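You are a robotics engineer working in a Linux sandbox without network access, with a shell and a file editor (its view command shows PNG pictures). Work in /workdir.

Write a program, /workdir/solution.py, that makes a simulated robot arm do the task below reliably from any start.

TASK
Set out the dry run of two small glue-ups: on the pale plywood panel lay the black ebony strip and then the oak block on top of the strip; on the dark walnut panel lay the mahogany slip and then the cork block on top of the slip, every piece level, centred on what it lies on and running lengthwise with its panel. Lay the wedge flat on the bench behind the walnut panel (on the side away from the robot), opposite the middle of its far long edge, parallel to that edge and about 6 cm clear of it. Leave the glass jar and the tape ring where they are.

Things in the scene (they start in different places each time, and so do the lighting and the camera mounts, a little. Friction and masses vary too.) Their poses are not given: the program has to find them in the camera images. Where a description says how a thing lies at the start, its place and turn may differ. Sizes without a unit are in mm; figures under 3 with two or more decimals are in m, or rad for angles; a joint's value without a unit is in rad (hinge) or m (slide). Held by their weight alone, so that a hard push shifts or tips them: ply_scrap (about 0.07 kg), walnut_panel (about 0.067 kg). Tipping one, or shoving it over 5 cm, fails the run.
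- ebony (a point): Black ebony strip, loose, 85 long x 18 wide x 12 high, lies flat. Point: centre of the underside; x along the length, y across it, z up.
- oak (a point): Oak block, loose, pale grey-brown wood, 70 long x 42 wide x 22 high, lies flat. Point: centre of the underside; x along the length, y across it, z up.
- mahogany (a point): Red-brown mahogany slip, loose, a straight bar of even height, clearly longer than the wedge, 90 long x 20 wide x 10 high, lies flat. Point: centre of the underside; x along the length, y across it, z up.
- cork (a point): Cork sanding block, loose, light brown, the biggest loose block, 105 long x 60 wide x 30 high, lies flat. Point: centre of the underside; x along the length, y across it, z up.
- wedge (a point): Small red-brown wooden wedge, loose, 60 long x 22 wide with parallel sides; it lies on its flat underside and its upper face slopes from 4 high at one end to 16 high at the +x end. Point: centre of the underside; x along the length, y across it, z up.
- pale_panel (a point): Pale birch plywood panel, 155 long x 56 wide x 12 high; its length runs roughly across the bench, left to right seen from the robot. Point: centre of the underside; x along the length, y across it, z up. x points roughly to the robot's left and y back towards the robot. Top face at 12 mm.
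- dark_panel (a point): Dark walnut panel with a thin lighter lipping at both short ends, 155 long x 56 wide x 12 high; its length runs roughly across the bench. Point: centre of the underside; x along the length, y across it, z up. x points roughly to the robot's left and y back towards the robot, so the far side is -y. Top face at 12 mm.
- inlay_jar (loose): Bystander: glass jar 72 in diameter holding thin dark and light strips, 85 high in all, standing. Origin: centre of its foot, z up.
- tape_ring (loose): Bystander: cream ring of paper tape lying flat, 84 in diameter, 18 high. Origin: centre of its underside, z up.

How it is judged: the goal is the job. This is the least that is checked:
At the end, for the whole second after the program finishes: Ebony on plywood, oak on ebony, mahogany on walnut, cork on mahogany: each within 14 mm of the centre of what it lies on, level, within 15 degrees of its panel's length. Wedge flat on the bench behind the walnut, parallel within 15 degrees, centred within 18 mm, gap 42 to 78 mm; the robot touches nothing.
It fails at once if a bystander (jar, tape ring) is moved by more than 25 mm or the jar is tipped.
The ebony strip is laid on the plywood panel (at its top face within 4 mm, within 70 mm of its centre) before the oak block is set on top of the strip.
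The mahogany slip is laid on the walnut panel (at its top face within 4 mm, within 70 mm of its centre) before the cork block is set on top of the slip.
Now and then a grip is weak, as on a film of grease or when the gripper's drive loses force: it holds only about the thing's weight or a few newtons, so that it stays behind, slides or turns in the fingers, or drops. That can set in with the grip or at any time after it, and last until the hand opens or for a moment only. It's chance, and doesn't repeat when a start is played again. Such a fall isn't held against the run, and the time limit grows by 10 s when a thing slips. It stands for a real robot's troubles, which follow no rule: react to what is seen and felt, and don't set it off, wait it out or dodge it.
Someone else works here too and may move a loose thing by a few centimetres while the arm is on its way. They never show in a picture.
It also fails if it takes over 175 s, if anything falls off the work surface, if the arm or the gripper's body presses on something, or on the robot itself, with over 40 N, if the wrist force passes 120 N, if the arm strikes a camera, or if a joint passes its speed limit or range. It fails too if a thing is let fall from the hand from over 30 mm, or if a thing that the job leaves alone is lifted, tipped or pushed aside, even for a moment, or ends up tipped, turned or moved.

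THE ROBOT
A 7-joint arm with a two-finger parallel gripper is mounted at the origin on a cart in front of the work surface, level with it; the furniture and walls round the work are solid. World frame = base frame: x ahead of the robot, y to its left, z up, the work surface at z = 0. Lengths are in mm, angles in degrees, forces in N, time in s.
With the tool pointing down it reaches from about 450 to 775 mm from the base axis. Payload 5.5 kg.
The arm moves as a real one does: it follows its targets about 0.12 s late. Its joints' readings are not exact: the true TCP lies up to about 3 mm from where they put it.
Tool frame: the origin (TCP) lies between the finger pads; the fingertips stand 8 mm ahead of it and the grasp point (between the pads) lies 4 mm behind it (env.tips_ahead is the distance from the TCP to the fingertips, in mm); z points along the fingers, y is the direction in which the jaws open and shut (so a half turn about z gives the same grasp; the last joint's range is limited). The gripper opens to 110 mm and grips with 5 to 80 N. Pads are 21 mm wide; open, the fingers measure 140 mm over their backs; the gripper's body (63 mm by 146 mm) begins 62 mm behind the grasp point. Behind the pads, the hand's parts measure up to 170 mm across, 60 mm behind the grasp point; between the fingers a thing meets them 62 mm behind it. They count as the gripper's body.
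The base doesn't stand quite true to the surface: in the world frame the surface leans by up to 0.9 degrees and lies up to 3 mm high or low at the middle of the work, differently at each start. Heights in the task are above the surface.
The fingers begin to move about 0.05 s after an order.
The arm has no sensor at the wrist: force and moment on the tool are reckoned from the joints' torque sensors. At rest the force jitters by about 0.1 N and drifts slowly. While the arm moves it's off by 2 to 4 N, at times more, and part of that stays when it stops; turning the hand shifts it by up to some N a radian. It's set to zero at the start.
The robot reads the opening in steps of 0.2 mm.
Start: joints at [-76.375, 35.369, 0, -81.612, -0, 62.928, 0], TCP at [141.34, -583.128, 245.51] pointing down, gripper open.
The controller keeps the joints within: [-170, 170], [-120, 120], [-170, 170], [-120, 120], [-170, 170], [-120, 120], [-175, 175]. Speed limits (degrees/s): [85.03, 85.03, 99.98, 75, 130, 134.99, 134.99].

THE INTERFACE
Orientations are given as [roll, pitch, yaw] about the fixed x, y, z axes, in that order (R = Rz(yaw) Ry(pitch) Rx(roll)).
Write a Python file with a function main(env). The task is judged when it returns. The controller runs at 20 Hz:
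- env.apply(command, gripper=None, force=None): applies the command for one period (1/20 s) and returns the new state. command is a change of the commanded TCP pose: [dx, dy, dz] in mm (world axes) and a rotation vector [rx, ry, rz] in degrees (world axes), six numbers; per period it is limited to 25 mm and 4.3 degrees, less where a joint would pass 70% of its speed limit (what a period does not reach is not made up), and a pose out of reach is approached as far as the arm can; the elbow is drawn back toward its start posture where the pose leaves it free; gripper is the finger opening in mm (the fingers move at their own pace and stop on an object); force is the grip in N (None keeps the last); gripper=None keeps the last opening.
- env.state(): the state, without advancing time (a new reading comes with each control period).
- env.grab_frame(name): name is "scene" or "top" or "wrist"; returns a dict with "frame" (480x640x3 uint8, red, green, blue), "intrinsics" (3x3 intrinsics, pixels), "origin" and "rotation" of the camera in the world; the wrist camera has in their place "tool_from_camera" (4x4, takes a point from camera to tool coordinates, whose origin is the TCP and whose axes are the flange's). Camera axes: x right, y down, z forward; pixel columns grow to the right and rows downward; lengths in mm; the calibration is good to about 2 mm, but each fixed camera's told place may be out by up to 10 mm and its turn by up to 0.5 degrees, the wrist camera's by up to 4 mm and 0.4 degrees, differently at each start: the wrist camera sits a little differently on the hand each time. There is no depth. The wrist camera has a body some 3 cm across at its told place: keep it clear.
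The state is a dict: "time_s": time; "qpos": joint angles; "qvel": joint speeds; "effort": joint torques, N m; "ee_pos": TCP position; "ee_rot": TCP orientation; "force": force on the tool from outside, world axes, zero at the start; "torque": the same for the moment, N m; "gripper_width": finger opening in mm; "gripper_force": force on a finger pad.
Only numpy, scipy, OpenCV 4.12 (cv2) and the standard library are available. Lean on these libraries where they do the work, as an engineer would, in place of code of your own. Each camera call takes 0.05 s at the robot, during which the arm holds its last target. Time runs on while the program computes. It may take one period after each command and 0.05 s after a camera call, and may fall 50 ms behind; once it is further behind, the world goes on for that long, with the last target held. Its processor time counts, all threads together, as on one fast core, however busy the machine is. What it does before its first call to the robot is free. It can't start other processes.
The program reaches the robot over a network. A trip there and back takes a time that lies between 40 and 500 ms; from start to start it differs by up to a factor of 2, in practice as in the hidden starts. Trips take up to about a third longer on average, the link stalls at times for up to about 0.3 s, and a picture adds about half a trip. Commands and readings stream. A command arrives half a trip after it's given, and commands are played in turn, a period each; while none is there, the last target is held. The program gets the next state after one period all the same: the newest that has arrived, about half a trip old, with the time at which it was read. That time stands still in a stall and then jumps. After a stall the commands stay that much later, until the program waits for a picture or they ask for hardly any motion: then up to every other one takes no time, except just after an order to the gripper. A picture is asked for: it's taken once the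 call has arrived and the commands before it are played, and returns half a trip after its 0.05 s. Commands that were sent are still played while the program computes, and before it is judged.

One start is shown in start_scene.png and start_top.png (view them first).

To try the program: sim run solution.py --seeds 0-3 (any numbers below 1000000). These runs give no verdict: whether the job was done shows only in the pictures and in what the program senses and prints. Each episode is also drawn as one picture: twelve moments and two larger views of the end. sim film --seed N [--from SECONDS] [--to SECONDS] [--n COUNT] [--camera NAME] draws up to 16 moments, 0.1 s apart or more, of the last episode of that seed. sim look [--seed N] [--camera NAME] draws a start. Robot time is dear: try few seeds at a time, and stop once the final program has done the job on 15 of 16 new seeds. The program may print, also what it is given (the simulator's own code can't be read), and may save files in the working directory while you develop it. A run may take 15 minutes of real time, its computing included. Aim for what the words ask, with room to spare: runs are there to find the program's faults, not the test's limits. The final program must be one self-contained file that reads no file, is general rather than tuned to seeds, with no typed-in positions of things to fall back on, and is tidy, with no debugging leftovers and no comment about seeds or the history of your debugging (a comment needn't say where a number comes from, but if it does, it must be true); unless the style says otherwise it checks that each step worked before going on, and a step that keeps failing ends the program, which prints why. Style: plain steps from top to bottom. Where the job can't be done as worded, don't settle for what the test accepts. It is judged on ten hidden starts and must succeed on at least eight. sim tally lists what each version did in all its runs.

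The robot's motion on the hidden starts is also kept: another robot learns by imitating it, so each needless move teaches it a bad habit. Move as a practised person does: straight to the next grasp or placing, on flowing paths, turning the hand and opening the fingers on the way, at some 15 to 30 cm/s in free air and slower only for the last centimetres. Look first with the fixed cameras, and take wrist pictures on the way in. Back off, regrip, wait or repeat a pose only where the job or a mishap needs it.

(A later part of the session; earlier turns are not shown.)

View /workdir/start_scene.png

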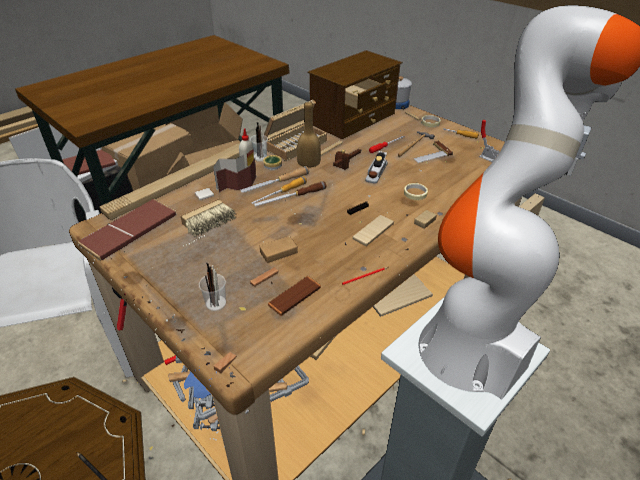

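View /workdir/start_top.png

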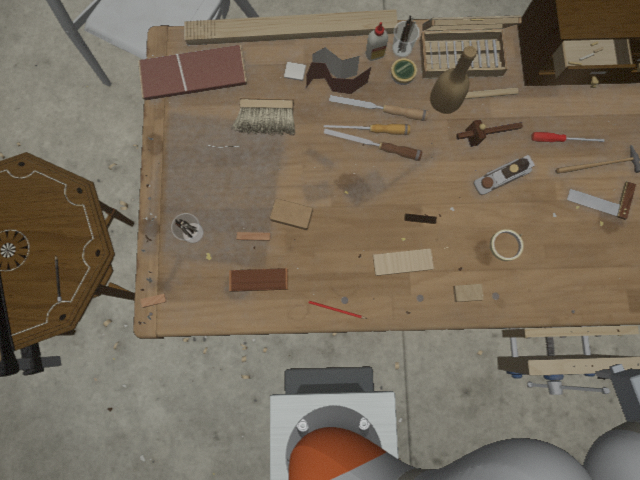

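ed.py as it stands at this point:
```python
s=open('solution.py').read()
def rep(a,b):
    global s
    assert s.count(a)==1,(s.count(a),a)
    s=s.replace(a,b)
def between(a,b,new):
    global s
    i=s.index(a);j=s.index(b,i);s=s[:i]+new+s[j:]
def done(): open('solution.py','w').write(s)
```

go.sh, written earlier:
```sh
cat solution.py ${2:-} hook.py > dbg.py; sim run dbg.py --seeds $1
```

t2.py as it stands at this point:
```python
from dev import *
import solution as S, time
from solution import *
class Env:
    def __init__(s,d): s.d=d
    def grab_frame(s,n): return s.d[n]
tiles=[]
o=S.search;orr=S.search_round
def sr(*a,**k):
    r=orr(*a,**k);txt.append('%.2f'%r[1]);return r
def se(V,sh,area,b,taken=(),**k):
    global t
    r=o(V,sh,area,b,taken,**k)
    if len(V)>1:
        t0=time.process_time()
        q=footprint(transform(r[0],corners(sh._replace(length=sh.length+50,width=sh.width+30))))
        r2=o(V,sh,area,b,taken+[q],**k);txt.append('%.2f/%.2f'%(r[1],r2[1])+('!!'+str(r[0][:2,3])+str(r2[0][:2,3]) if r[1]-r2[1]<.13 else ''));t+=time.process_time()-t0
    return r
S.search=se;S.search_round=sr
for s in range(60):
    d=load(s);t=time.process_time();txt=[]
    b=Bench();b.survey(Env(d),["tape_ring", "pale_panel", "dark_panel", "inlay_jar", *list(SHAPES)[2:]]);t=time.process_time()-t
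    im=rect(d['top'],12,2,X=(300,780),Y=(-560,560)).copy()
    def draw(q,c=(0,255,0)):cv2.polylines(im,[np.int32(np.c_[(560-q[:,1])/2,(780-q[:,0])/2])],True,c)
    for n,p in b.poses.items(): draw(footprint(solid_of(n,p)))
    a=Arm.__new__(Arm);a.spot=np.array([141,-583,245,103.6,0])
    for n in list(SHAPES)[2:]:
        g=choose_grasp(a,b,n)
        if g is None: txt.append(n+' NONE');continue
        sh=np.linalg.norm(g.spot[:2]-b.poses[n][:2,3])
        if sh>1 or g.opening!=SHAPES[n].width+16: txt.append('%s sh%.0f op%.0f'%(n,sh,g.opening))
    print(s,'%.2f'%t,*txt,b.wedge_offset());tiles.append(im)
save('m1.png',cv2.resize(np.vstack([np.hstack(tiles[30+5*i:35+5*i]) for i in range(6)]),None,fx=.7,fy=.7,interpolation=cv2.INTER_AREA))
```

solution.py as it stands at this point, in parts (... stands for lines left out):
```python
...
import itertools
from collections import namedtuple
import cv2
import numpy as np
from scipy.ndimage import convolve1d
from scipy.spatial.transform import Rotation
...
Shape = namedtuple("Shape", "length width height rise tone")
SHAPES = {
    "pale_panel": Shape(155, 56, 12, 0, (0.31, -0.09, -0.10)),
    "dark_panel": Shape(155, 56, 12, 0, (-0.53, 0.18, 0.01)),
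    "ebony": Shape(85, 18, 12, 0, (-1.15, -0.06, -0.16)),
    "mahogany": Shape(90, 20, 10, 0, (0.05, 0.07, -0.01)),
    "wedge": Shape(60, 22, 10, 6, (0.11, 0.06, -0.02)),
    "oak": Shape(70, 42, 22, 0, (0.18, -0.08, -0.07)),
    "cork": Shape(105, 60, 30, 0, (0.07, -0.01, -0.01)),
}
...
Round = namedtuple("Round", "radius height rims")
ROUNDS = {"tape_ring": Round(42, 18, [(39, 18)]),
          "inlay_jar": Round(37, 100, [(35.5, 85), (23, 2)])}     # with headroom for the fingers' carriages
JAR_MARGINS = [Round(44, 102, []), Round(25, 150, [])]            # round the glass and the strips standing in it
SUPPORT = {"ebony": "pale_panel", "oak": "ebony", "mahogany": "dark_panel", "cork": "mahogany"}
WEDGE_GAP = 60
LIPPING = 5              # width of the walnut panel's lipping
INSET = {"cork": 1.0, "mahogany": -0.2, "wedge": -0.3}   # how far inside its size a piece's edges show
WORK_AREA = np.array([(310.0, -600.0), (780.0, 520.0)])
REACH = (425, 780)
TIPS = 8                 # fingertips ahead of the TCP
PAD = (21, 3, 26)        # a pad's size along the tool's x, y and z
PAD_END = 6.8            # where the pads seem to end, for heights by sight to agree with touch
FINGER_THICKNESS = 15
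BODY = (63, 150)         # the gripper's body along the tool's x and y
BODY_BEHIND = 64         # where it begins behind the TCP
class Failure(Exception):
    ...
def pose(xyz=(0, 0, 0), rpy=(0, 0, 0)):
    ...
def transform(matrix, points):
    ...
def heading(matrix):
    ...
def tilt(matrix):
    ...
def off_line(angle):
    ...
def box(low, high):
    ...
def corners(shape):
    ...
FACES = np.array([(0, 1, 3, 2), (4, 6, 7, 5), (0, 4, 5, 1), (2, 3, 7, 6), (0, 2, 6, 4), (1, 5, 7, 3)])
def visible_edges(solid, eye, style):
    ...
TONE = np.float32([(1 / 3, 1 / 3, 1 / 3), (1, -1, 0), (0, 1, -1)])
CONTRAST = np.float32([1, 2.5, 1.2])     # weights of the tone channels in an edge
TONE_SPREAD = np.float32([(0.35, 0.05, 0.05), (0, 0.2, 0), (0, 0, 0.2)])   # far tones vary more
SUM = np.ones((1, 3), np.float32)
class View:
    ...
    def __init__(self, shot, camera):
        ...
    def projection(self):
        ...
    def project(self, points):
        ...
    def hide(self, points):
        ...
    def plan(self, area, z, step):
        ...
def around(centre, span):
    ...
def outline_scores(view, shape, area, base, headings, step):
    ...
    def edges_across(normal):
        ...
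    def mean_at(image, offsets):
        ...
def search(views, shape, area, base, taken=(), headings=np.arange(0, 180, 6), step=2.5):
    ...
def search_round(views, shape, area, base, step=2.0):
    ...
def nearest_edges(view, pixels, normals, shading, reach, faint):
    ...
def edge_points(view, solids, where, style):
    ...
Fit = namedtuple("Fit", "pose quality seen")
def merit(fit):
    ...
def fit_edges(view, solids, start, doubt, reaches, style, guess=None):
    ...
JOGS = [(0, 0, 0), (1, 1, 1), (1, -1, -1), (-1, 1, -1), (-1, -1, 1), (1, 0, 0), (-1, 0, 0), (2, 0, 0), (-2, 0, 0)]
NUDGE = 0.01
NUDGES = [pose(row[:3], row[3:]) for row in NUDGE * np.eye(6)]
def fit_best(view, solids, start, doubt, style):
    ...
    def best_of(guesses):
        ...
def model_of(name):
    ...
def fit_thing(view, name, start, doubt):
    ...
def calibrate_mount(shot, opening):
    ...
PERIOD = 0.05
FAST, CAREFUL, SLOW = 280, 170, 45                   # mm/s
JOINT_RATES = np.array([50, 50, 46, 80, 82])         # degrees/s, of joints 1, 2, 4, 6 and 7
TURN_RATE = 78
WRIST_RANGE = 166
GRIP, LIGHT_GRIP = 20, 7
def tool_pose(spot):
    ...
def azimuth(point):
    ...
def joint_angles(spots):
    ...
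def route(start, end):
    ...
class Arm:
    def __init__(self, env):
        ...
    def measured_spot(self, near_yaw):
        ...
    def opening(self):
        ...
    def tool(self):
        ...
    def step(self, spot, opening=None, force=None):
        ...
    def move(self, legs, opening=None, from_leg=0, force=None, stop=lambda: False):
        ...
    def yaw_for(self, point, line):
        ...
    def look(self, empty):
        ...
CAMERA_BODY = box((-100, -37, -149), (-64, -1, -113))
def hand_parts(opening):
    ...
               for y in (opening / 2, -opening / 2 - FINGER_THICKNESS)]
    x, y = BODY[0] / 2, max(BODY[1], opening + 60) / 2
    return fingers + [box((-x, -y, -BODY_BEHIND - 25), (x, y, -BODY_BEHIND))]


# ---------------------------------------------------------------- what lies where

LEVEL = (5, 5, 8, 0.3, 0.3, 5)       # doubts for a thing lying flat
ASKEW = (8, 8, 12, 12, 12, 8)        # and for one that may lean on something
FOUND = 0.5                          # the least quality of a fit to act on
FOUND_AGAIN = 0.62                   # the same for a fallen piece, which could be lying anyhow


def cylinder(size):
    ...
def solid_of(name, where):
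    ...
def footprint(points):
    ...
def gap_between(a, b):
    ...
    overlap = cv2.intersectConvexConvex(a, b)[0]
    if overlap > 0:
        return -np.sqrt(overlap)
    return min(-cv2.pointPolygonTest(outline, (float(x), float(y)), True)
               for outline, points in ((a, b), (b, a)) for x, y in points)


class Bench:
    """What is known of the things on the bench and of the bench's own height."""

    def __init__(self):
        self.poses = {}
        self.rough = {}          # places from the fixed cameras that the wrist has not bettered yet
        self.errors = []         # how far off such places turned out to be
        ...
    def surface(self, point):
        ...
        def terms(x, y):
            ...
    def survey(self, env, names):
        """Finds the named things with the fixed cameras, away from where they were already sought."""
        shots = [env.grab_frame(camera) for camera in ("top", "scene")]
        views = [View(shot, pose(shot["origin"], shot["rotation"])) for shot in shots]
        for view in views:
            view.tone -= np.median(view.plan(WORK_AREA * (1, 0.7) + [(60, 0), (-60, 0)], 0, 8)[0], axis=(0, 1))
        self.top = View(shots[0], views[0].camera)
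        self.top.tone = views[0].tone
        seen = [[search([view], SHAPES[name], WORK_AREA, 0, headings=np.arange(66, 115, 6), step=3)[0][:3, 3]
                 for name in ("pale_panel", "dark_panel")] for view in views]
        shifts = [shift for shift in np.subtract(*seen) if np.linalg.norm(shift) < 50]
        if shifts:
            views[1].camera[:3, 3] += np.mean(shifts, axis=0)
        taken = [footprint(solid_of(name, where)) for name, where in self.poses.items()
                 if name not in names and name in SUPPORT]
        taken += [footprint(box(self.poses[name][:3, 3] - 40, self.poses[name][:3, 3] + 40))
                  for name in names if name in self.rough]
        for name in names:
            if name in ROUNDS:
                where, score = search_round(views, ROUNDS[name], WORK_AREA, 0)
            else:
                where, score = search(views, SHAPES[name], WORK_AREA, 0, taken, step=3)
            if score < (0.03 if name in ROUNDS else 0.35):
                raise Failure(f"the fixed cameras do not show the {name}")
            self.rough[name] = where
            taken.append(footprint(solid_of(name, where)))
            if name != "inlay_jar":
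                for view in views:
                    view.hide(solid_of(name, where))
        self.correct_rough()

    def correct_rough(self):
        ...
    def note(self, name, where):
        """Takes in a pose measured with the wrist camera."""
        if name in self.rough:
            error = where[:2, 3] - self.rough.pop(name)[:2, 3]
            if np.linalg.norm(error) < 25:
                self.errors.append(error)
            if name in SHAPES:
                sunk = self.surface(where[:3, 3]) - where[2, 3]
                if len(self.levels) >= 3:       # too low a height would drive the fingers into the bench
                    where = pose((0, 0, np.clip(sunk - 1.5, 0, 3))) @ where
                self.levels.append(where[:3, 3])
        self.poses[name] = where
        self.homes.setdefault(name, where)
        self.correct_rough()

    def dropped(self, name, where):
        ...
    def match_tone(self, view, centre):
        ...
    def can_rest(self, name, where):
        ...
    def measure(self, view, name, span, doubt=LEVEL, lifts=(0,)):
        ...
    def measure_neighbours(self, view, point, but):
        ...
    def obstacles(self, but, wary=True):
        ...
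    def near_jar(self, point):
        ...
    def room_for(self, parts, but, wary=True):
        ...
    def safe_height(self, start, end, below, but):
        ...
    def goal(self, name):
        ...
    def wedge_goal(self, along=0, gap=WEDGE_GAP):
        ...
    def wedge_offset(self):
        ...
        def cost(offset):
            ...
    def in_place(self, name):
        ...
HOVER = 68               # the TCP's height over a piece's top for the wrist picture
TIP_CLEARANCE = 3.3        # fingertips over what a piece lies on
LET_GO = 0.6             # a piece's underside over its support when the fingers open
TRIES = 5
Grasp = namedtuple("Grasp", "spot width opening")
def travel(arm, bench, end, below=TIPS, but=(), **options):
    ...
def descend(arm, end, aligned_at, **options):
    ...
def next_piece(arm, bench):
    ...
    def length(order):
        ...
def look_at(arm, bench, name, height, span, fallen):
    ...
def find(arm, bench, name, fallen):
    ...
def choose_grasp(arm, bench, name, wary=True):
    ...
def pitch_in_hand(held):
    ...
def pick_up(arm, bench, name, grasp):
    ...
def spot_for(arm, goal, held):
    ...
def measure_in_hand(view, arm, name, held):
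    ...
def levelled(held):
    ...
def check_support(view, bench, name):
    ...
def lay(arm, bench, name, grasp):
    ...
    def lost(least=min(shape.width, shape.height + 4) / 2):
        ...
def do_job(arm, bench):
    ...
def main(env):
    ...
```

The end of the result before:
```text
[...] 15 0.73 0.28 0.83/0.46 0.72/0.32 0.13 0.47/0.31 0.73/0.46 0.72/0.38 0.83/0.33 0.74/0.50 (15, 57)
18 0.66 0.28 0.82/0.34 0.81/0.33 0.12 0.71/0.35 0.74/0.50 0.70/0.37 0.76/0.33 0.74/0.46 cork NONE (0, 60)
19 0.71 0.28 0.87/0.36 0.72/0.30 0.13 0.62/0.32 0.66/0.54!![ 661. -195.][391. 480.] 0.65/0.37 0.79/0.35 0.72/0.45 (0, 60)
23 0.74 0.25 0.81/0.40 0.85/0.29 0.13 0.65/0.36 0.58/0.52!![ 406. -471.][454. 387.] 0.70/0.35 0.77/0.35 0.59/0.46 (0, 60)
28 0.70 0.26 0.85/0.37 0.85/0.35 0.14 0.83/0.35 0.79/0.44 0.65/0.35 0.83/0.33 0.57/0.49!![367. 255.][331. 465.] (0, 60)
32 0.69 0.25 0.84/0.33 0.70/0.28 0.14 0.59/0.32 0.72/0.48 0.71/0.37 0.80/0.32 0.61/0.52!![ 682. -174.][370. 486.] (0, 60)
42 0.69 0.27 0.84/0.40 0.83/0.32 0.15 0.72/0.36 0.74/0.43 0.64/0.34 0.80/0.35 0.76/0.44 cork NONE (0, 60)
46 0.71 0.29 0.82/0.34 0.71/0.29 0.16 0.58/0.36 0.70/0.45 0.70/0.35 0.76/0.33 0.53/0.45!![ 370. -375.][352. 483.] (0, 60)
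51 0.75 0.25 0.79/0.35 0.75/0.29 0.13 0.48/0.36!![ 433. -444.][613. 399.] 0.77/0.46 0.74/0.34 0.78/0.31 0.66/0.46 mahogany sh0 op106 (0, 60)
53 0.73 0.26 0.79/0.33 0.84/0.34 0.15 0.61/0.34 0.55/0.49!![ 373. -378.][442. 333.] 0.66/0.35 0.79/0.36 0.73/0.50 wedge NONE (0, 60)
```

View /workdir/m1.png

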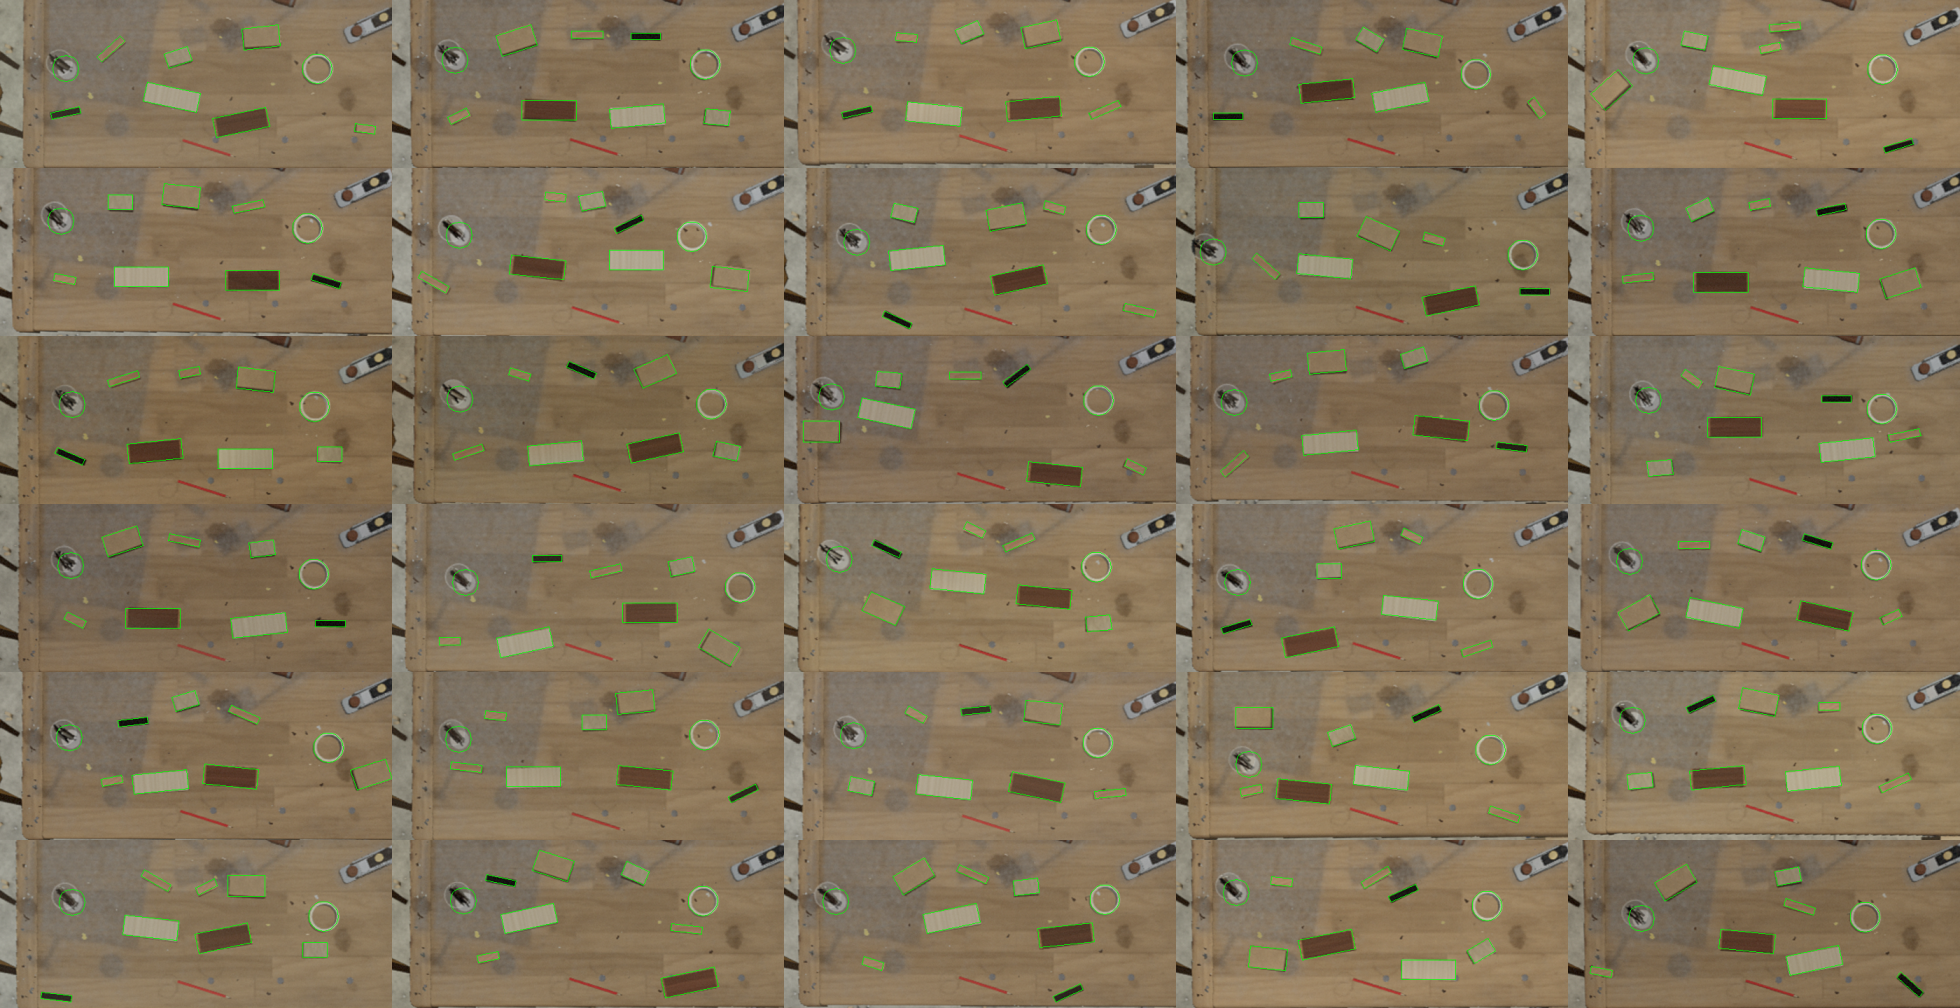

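```bash
cd /workdir; python3 - <<'E'
from ed import *
between("        for name in names:\n            if name in ROUNDS:","        self.correct_rough()\n\n    def correct_rough",'''        for name in names:
            if name in ROUNDS:
                where, score = search_round(views, ROUNDS[name], WORK_AREA, 0)
            elif name == "mahogany" and "wedge" in names:
                where, score = search_slip(views, taken)
            else:
                where, score = search(views, SHAPES[name], WORK_AREA, 0, taken, step=3)
            if score < (0.03 if name in ROUNDS else 0.35):
                raise Failure(f"the fixed cameras do not show the {name}")
            self.rough[name] = where
            taken.append(footprint(solid_of(name, where)))
            if name != "inlay_jar":
                for view in views:
                    view.hide(solid_of(name, where))
''')
rep('''        shifts = [shift for''','''        floor = cv2.morphologyEx(np.uint8(cv2.blur(views[0].tone[..., 1], (3, 3)) < FLOOR_TONE),
                                 cv2.MORPH_OPEN, np.ones((25, 25)))
        views[0].clear[cv2.dilate(floor, np.ones((7, 7))) > 0] = 0
        shifts = [shift for''')
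rep("LEVEL = (5","FLOOR_TONE = -0.14                   # the floor is less red than this; the bench's edge is no piece's\nLEVEL = (5")
rep("class Bench:",'''def search_slip(views, taken):
    """Finds the mahogany slip, telling it from the wedge of the same wood by which way round both fit best."""
    first = search(views, SHAPES["mahogany"], WORK_AREA, 0, taken, step=3)
    second = search(views, SHAPES["mahogany"], WORK_AREA, 0,
                    taken + [footprint(box(first[0][:3, 3] - 35, first[0][:3, 3] + 35))], step=3)
    as_wedge = [search(views, SHAPES["wedge"], around(where[:3, 3], 30), 0, step=3)[1] for where, _ in (first, second)]
    return first if first[1] + as_wedge[1] >= second[1] + as_wedge[0] else second


class Bench:''')
done()
t=open('t2.py').read()
t=t.replace("    if len(V)>1:","    if sh.length==60 and area[1][0]-area[0][0]<100: txt.append('w%.2f'%r[1])\n    elif len(V)>1:")
t=t.replace("    im=rect(","    ALL[s]={n:p[:2,3] for n,p in b.poses.items()}\n    if s<4: fl.append(d['top']['frame']*np.uint8(LAST[0].clear[...,None]))\n    im=rect(").replace("tiles=[]","tiles=[];ALL={};fl=[];LAST=[0]").replace("    global t\n","    global t\n    if len(V)>1: LAST[0]=V[0]\n")
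t+="save('m0.png',np.vstack([np.hstack(fl[:2]),np.hstack(fl[2:])]))\n"
open('t2.py','w').write(t)
E
OMP_NUM_THREADS=1 python3 t2.py | sed -E 's/^([0-9]+ [0-9.]+) \S+ \S+ \S+ (\S+) \S+ /\1 \2 /; s/!!\[[^]]*\]\[[^]]*\]/!/g' | cut -c1-110
```

View /workdir/m0.png

```text
0 0.85 0.14 0.72/0.43 0.43/0.34! w0.57 w0.70 0.70/0.38 0.78/0.33 0.71/0.48 (0, 60)
1 0.83 0.14 0.61/0.44 0.44/0.35! w0.52 w0.67 0.67/0.41 0.81/0.32 0.64/0.48 (0, 60)
2 0.78 0.10 0.71/0.45 0.45/0.36! w0.56 w0.65 0.65/0.38 0.78/0.33 0.60/0.56! (0, 60)
3 0.78 0.15 0.68/0.45 0.45/0.37! w0.52 w0.63 0.63/0.36 0.80/0.33 0.78/0.45 ebony NONE (0, 60)
4 0.78 0.15 0.74/0.47 0.47/0.37! w0.55 w0.69 0.69/0.35 0.79/0.32 0.67/0.45 (0, 60)
5 0.78 0.15 0.72/0.41 0.41/0.36! w0.57 w0.70 0.70/0.36 0.82/0.31 0.71/0.48 (0, 60)
6 0.78 0.15 0.71/0.45 0.45/0.35! w0.54 w0.73 0.73/0.37 0.81/0.32 0.72/0.45 (0, 60)
7 0.78 0.13 0.73/0.48 0.48/0.36! w0.59 w0.63 0.63/0.34 0.84/0.33 0.70/0.45 (0, 60)
8 0.77 0.15 0.71/0.45 0.45/0.34! w0.54 w0.61 0.61/0.39 0.82/0.35 0.69/0.47 (0, 60)
9 0.75 0.15 0.73/0.40 0.40/0.38! w0.58 w0.72 0.72/0.37 0.83/0.33 0.70/0.44 (0, 60)
10 0.78 0.13 0.71/0.44 0.44/0.33! w0.52 w0.63 0.63/0.36 0.77/0.35 0.73/0.46 (0, 60)
11 0.78 0.13 0.77/0.46 0.46/0.35! w0.56 w0.64 0.64/0.36 0.75/0.34 0.66/0.46 (0, 60)
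12 0.79 0.15 0.75/0.46 0.46/0.33! w0.57 w0.63 0.63/0.35 0.71/0.33 0.66/0.46 (0, 60)
13 0.77 0.14 0.71/0.39 0.39/0.33! w0.55 w0.65 0.65/0.36 0.83/0.33 0.68/0.47 (0, 60)
14 0.76 0.13 0.78/0.44 0.44/0.33! w0.58 w0.67 0.67/0.35 0.70/0.32 0.61/0.47 (0, 60)
15 0.75 0.13 0.73/0.46 0.46/0.36! w0.56 w0.72 0.72/0.38 0.83/0.33 0.74/0.50 (15, 57)
16 0.78 0.14 0.76/0.44 0.44/0.33! w0.58 w0.62 0.62/0.37 0.79/0.33 0.72/0.48 (0, 60)
17 0.77 0.15 0.67/0.43 0.43/0.34! w0.49 w0.71 0.71/0.36 0.82/0.32 0.73/0.49 (0, 60)
18 0.79 0.12 0.74/0.50 0.50/0.36 w0.56 w0.70 0.70/0.37 0.76/0.33 0.74/0.46 cork NONE (0, 60)
19 0.82 0.13 0.66/0.54! 0.54/0.39 w0.51 w0.65 0.65/0.37 0.79/0.35 0.72/0.45 (0, 60)
20 0.79 0.13 0.65/0.42 0.42/0.33! w0.46 w0.73 0.73/0.34 0.76/0.31 0.69/0.45 (0, 60)
21 0.80 0.15 0.70/0.42 0.42/0.35! w0.52 w0.70 0.70/0.34 0.79/0.32 0.68/0.47 (0, 60)
22 0.78 0.15 0.79/0.44 0.44/0.32! w0.58 w0.69 0.69/0.35 0.85/0.32 0.68/0.48 (0, 60)
23 0.79 0.13 0.58/0.52! 0.52/0.35 w0.51 w0.70 0.70/0.35 0.77/0.35 0.59/0.46 (0, 60)
24 0.79 0.15 0.74/0.46 0.46/0.33! w0.58 w0.68 0.68/0.36 0.80/0.32 0.66/0.46 (0, 60)
25 0.77 0.14 0.70/0.45 0.45/0.34! w0.51 w0.71 0.71/0.36 0.83/0.32 0.71/0.53 (0, 60)
26 0.77 0.13 0.67/0.42 0.42/0.36! w0.57 w0.70 0.70/0.39 0.80/0.34 0.73/0.44 (0, 60)
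27 0.76 0.15 0.75/0.45 0.45/0.36! w0.57 w0.64 0.64/0.37 0.82/0.32 0.69/0.47 (0, 60)
28 0.80 0.14 0.79/0.44 0.44/0.34! w0.58 w0.65 0.65/0.35 0.83/0.33 0.57/0.48! (0, 60)
29 0.81 0.12 0.67/0.46 0.46/0.34! w0.51 w0.63 0.63/0.43 0.82/0.32 0.77/0.44 (0, 60)
30 0.79 0.14 0.80/0.45 0.45/0.32! w0.59 w0.59 0.59/0.35 0.76/0.36 0.65/0.48 (0, 60)
31 0.80 0.15 0.71/0.45 0.45/0.32! w0.54 w0.72 0.72/0.38 0.83/0.33 0.75/0.43 (0, 60)
32 0.76 0.14 0.72/0.48 0.48/0.34 w0.53 w0.71 0.71/0.37 0.80/0.32 0.61/0.52! (0, 60)
33 0.79 0.15 0.75/0.45 0.45/0.38! w0.58 w0.67 0.67/0.35 0.81/0.33 0.70/0.44 (0, 60)
34 0.76 0.14 0.74/0.41 0.41/0.34! w0.54 w0.68 0.68/0.38 0.81/0.33 0.76/0.46 cork sh7 op76 (0, 60)
35 0.77 0.16 0.73/0.47 0.47/0.35! w0.57 w0.72 0.72/0.35 0.81/0.33 0.64/0.46 (0, 60)
36 0.76 0.13 0.70/0.43 0.43/0.33! w0.56 w0.67 0.67/0.35 0.83/0.33 0.65/0.43 (0, 60)
37 0.76 0.15 0.59/0.44 0.44/0.34! w0.50 w0.67 0.67/0.36 0.75/0.33 0.68/0.46 (0, 60)
38 0.78 0.13 0.76/0.46 0.46/0.33 w0.58 w0.64 0.64/0.34 0.79/0.33 0.71/0.48 (0, 60)
39 0.80 0.14 0.72/0.41 0.41/0.40! w0.55 w0.67 0.67/0.35 0.78/0.33 0.71/0.44 (0, 60)
40 0.82 0.13 0.72/0.48 0.48/0.34 w0.54 w0.66 0.66/0.34 0.77/0.35 0.63/0.47 (0, 60)
41 0.77 0.13 0.65/0.39 0.39/0.36! w0.48 w0.63 0.63/0.42 0.77/0.41 0.62/0.45 (0, 60)
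42 0.80 0.15 0.74/0.43 0.43/0.35! w0.57 w0.64 0.64/0.34 0.80/0.35 0.76/0.44 cork NONE (0, 60)
43 0.76 0.15 0.75/0.41 0.41/0.34! w0.58 w0.73 0.73/0.38 0.78/0.34 0.70/0.44 (0, 60)
44 0.80 0.15 0.71/0.43 0.43/0.35! w0.53 w0.76 0.76/0.35 0.85/0.32 0.69/0.43 (0, 60)
45 0.82 0.16 0.76/0.45 0.45/0.42! w0.58 w0.72 0.72/0.38 0.86/0.33 0.74/0.45 (0, 60)
46 0.84 0.16 0.70/0.45 0.45/0.34! w0.54 w0.70 0.70/0.35 0.76/0.33 0.53/0.45! (0, 60)
47 0.79 0.11 0.81/0.42 0.42/0.36! w0.58 w0.69 0.69/0.34 0.79/0.33 0.76/0.46 (0, 60)
48 0.81 0.15 0.70/0.44 0.44/0.34! w0.54 w0.75 0.75/0.35 0.85/0.33 0.59/0.45 ebony sh11 op34 (0, 60)
49 0.76 0.15 0.72/0.42 0.42/0.34! w0.56 w0.66 0.66/0.36 0.81/0.32 0.77/0.46 (0, 60)
50 0.79 0.15 0.74/0.47 0.47/0.37! w0.58 w0.72 0.72/0.35 0.77/0.33 0.70/0.44 (0, 60)
51 0.80 0.13 433. -444.][613. 399.] 0.77/0.46 0.46/0.32 w0.57 w0.74 0.74/0.34 0.78/0.31 0.66/0.46 mahogany sh0
52 0.81 0.15 0.65/0.44 0.44/0.33! w0.50 w0.71 0.71/0.34 0.81/0.32 0.67/0.44 (0, 60)
53 0.77 0.15 0.55/0.49! 0.49/0.33 w0.48 w0.66 0.66/0.35 0.79/0.36 0.73/0.50 wedge NONE (0, 60)
54 0.79 0.15 0.71/0.44 0.44/0.33! w0.54 w0.58 0.58/0.40 0.82/0.33 0.68/0.48 (0, 60)
55 0.76 0.16 0.72/0.43 0.43/0.33! w0.57 w0.70 0.70/0.35 0.74/0.32 0.75/0.44 (0, 60)
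56 0.77 0.14 0.64/0.47 0.47/0.34! w0.48 w0.72 0.72/0.35 0.82/0.32 0.73/0.45 (0, 60)
57 0.78 0.14 0.75/0.48 0.48/0.34 w0.57 w0.74 0.74/0.35 0.84/0.33 0.72/0.44 (0, 60)
58 0.77 0.14 0.74/0.43 0.43/0.34! w0.54 w0.74 0.74/0.36 0.82/0.31 0.71/0.50 (0, 60)
59 0.77 0.14 0.70/0.57 0.57/0.37 w0.52 w0.68 0.68/0.39 0.84/0.32 0.66/0.46 (0, 60)
```

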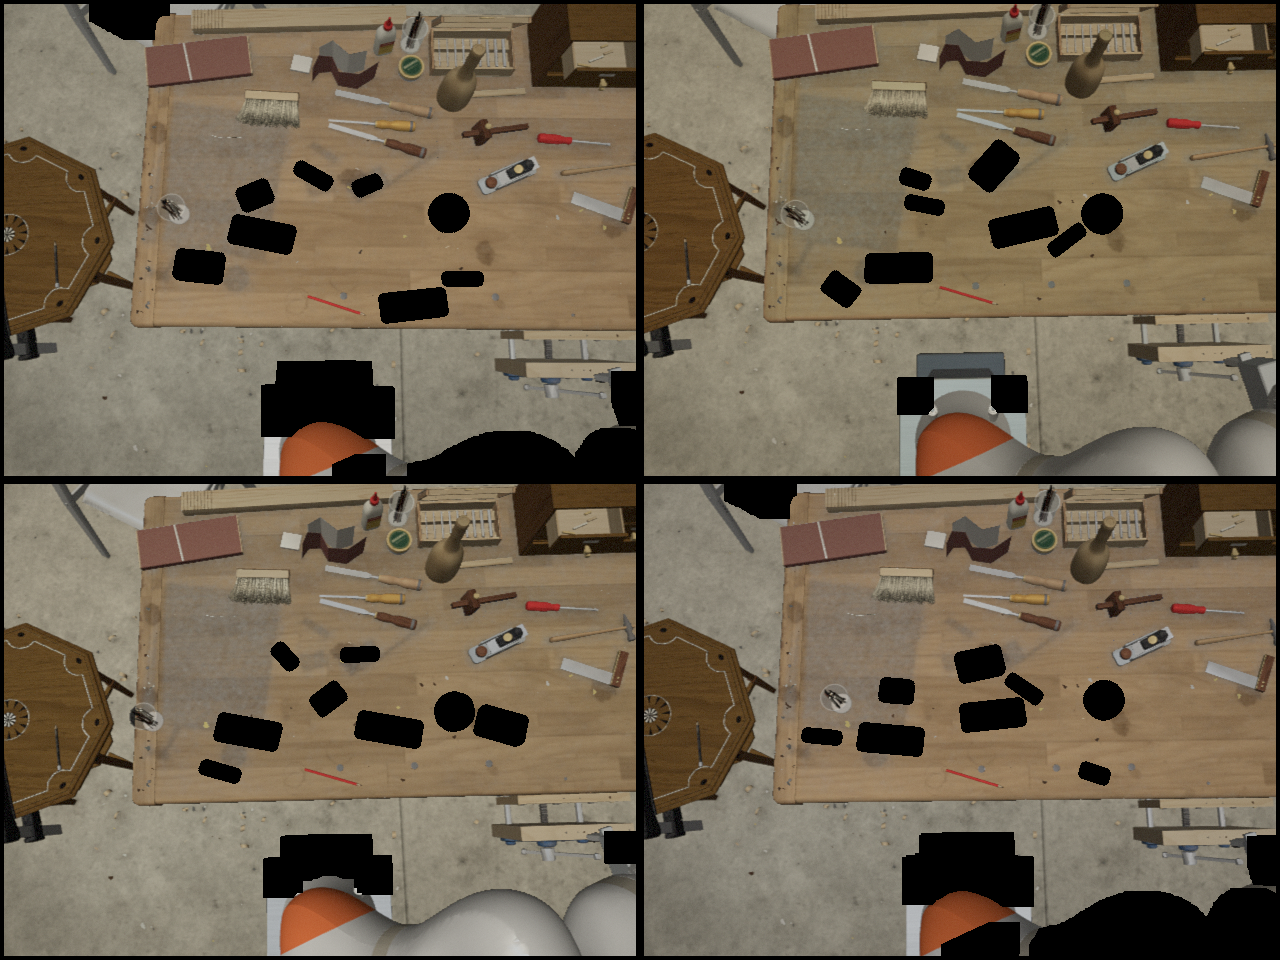

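```bash
cd /workdir; python3 - <<'E'
from ed import *
between("        floor = cv2.morph","        shifts = [shift","        hide_floor(views[0])\n")
between("FLOOR_TONE =","LEVEL = (5","")
rep("def search_slip",'''def hide_floor(view):
    """Hides the wide, pale grey areas round the bench, so that its edge is not taken for a piece's."""
    bright, red, _ = cv2.split(cv2.blur(view.tone, (3, 3)))
    _, labels, stats, _ = cv2.connectedComponentsWithStats(np.uint8((red < -0.07) & (bright > 0.08)))
    floor = (stats[:, cv2.CC_STAT_AREA] > 8000)[labels] & (labels > 0)
    view.clear[cv2.dilate(np.uint8(floor), np.ones((7, 7))) > 0] = 0


def search_slip''')
done()
E
sed -i 's/if s<4: fl/if 30<=s<60: fl/; s/^save(.m0.png.*/save("m0.png",cv2.resize(np.vstack([np.hstack([f[130:380,80:560] for f in fl[5*i:5*i+5]]) for i in range(6)]),None,fx=.7,fy=.7))/' t2.py; OMP_NUM_THREADS=1 python3 t2.py > t2.out; awk '{print $1,$6,$13}' t2.out | sed -E 's/!!.*/!/' | paste - - - - -
```

View /workdir/m0.png

```text
0 0.14 w0.70	1 0.14 w0.52	2 0.10 w0.65	3 0.15 -342.]	4 0.15 -396.]
5 0.15 w0.70	6 0.15 w0.54	7 0.13 w0.59	8 0.15 -336.]	9 0.15 w0.50
10 0.13 -402.]	11 0.13 w0.56	12 0.15 0.71/0.33	13 0.14 w0.65	14 0.13 w0.67
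15 0.13 w0.72	16 0.14 w0.58	17 0.15 w0.71	18 0.12 0.76/0.33	19 0.13 0.79/0.35
20 0.13 w0.73	21 0.15 w0.52	22 0.14 w0.69	23 0.13 w0.51	24 0.15 0.80/0.32
25 0.14 w0.51	26 0.13 w0.70	27 0.15 w0.57	28 0.14 -396.]	29 0.12 -363.]
30 0.14 0.76/0.32	31 0.15 0.83/0.33	32 0.14 0.80/0.32	33 0.15 w0.58	34 0.14 w0.68
35 0.16 w0.57	36 0.13 w0.67	37 0.15 -423.]	38 0.13 0.79/0.33	39 0.14 w0.67
40 0.13 0.77/0.35	41 0.13 w0.48	42 0.15 w0.57	43 0.15 w0.73	44 0.15 w0.53
45 0.16 w0.72	46 0.16 w0.70	47 0.11 w0.58	48 0.15 -255.]	49 0.15 w0.56
50 0.15 w0.58	51 0.13 w0.57	52 0.15 w0.50	53 0.15 w0.48	54 0.15 -330.]
55 0.16 w0.70	56 0.14 w0.48	57 0.14 0.84/0.33	58 0.14 w0.74	59 0.14 0.84/0.32
```

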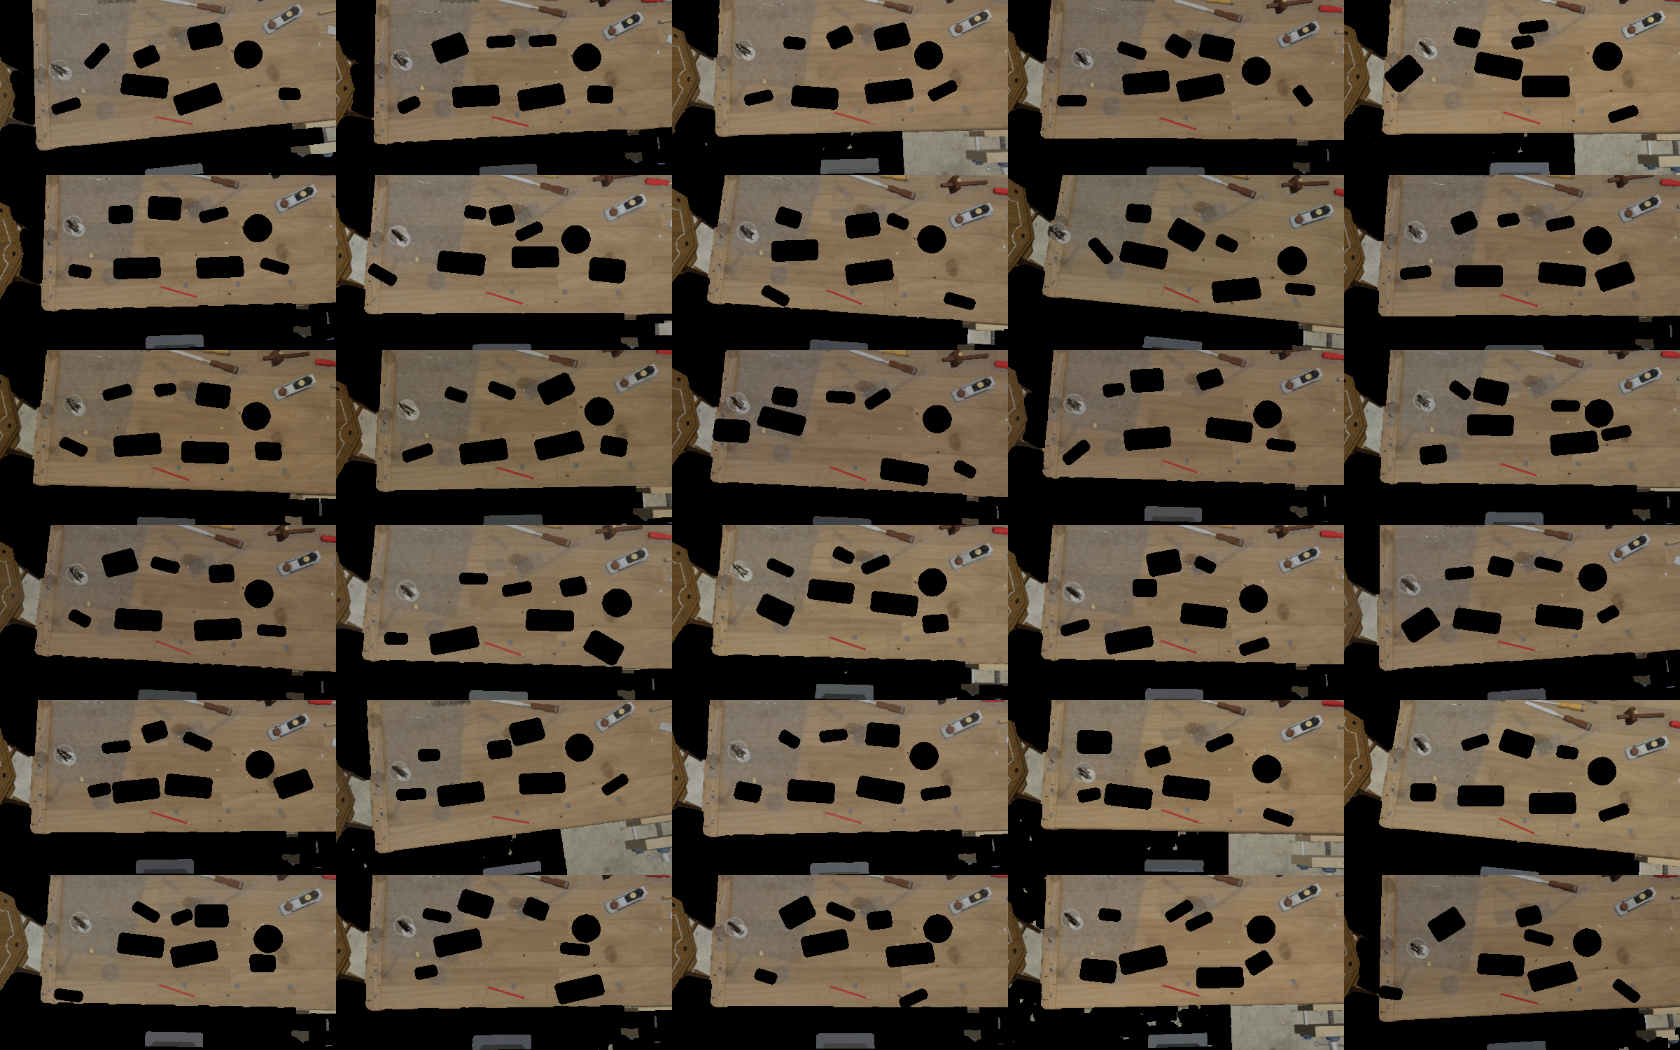

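```bash
cd /workdir; python3 - <<'E'
from ed import *
rep("        hide_floor(views[0])\n","")
rep("        for name in names:\n            if name in ROUNDS:","        for name in names:\n            if name == \"cork\":\n                hide_floor(views[0])\n            if name in ROUNDS:")
rep("so that its edge is not taken for a piece's.","whose edge could pass for the cork's.")
done()
E
OMP_NUM_THREADS=1 python3 t2.py > t2.out; python3 - <<'E'
import re
for l in open('/workdir/t2.out'):
    m=re.findall(r'(\d\.\d\d)/(\d\.\d\d)',l)[-1]
    if float(m[0])-float(m[1])<.15: print(l.split()[0],m,end='; ')
E
for s in 112 121 123; do bash go.sh $s; done; sim tally | tail -2
```

```text
2 ('0.60', '0.55'); 28 ('0.57', '0.46'); 32 ('0.61', '0.46'); 46 ('0.53', '0.45'); 48 ('0.59', '0.45'); seed 112: ran (40.36 s, 1.9 s of it while the program computed)
  peaks (forces smoothed over 0.04 s; joint_speed as a share of its limit): {'wrist_N': 4.39, 'joint_speed': 0.6}
  printed:
    10.0 mahogany: laid
    16.2 wedge: laid
    22.8 ebony: laid
    28.0 oak: laid
    38.2 cork: laid
    38.2 done
    LOG 252366 8.0
seed 112 drawn, picture: /workdir/pics/film_82_112.png
1 run
seed 121: ran (39.46 s, 1.68 s of it while the program computed)
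  peaks (forces smoothed over 0.04 s; joint_speed as a share of its limit): {'wrist_N': 4.78, 'joint_speed': 0.61}; upsets: ['ebony_offcut was moved 15 mm at 2.3 s']
  printed:
    8.7 ebony: laid
    18.1 mahogany: laid
    24.7 oak: laid
    31.5 wedge: laid
    37.3 cork: laid
    37.3 done
    LOG 251662 8.0
seed 121 drawn, picture: /workdir/pics/film_83_121.png
1 run
seed 123: ran (39.1 s, 1.74 s of it while the program computed)
  peaks (forces smoothed over 0.04 s; joint_speed as a share of its limit): {'wrist_N': 3.71, 'joint_speed': 0.61}; upsets: ['ebony_offcut was moved 18 mm at 5.3 s']
  printed:
    8.7 mahogany: laid
    15.2 ebony: laid
    20.5 oak: laid
    28.1 cork: laid
    37.0 wedge: laid
    37.0 done
    LOG 279290 8.0
seed 123 drawn, picture: /workdir/pics/film_84_123.png
1 run
version 12, dbg.py: 3 runs, on seeds 112,121,123; peak wrist force 5 N, highest fall 1 mm, largest shift of a thing to be left alone 0 mm
The program as it stands hasn't run.
```

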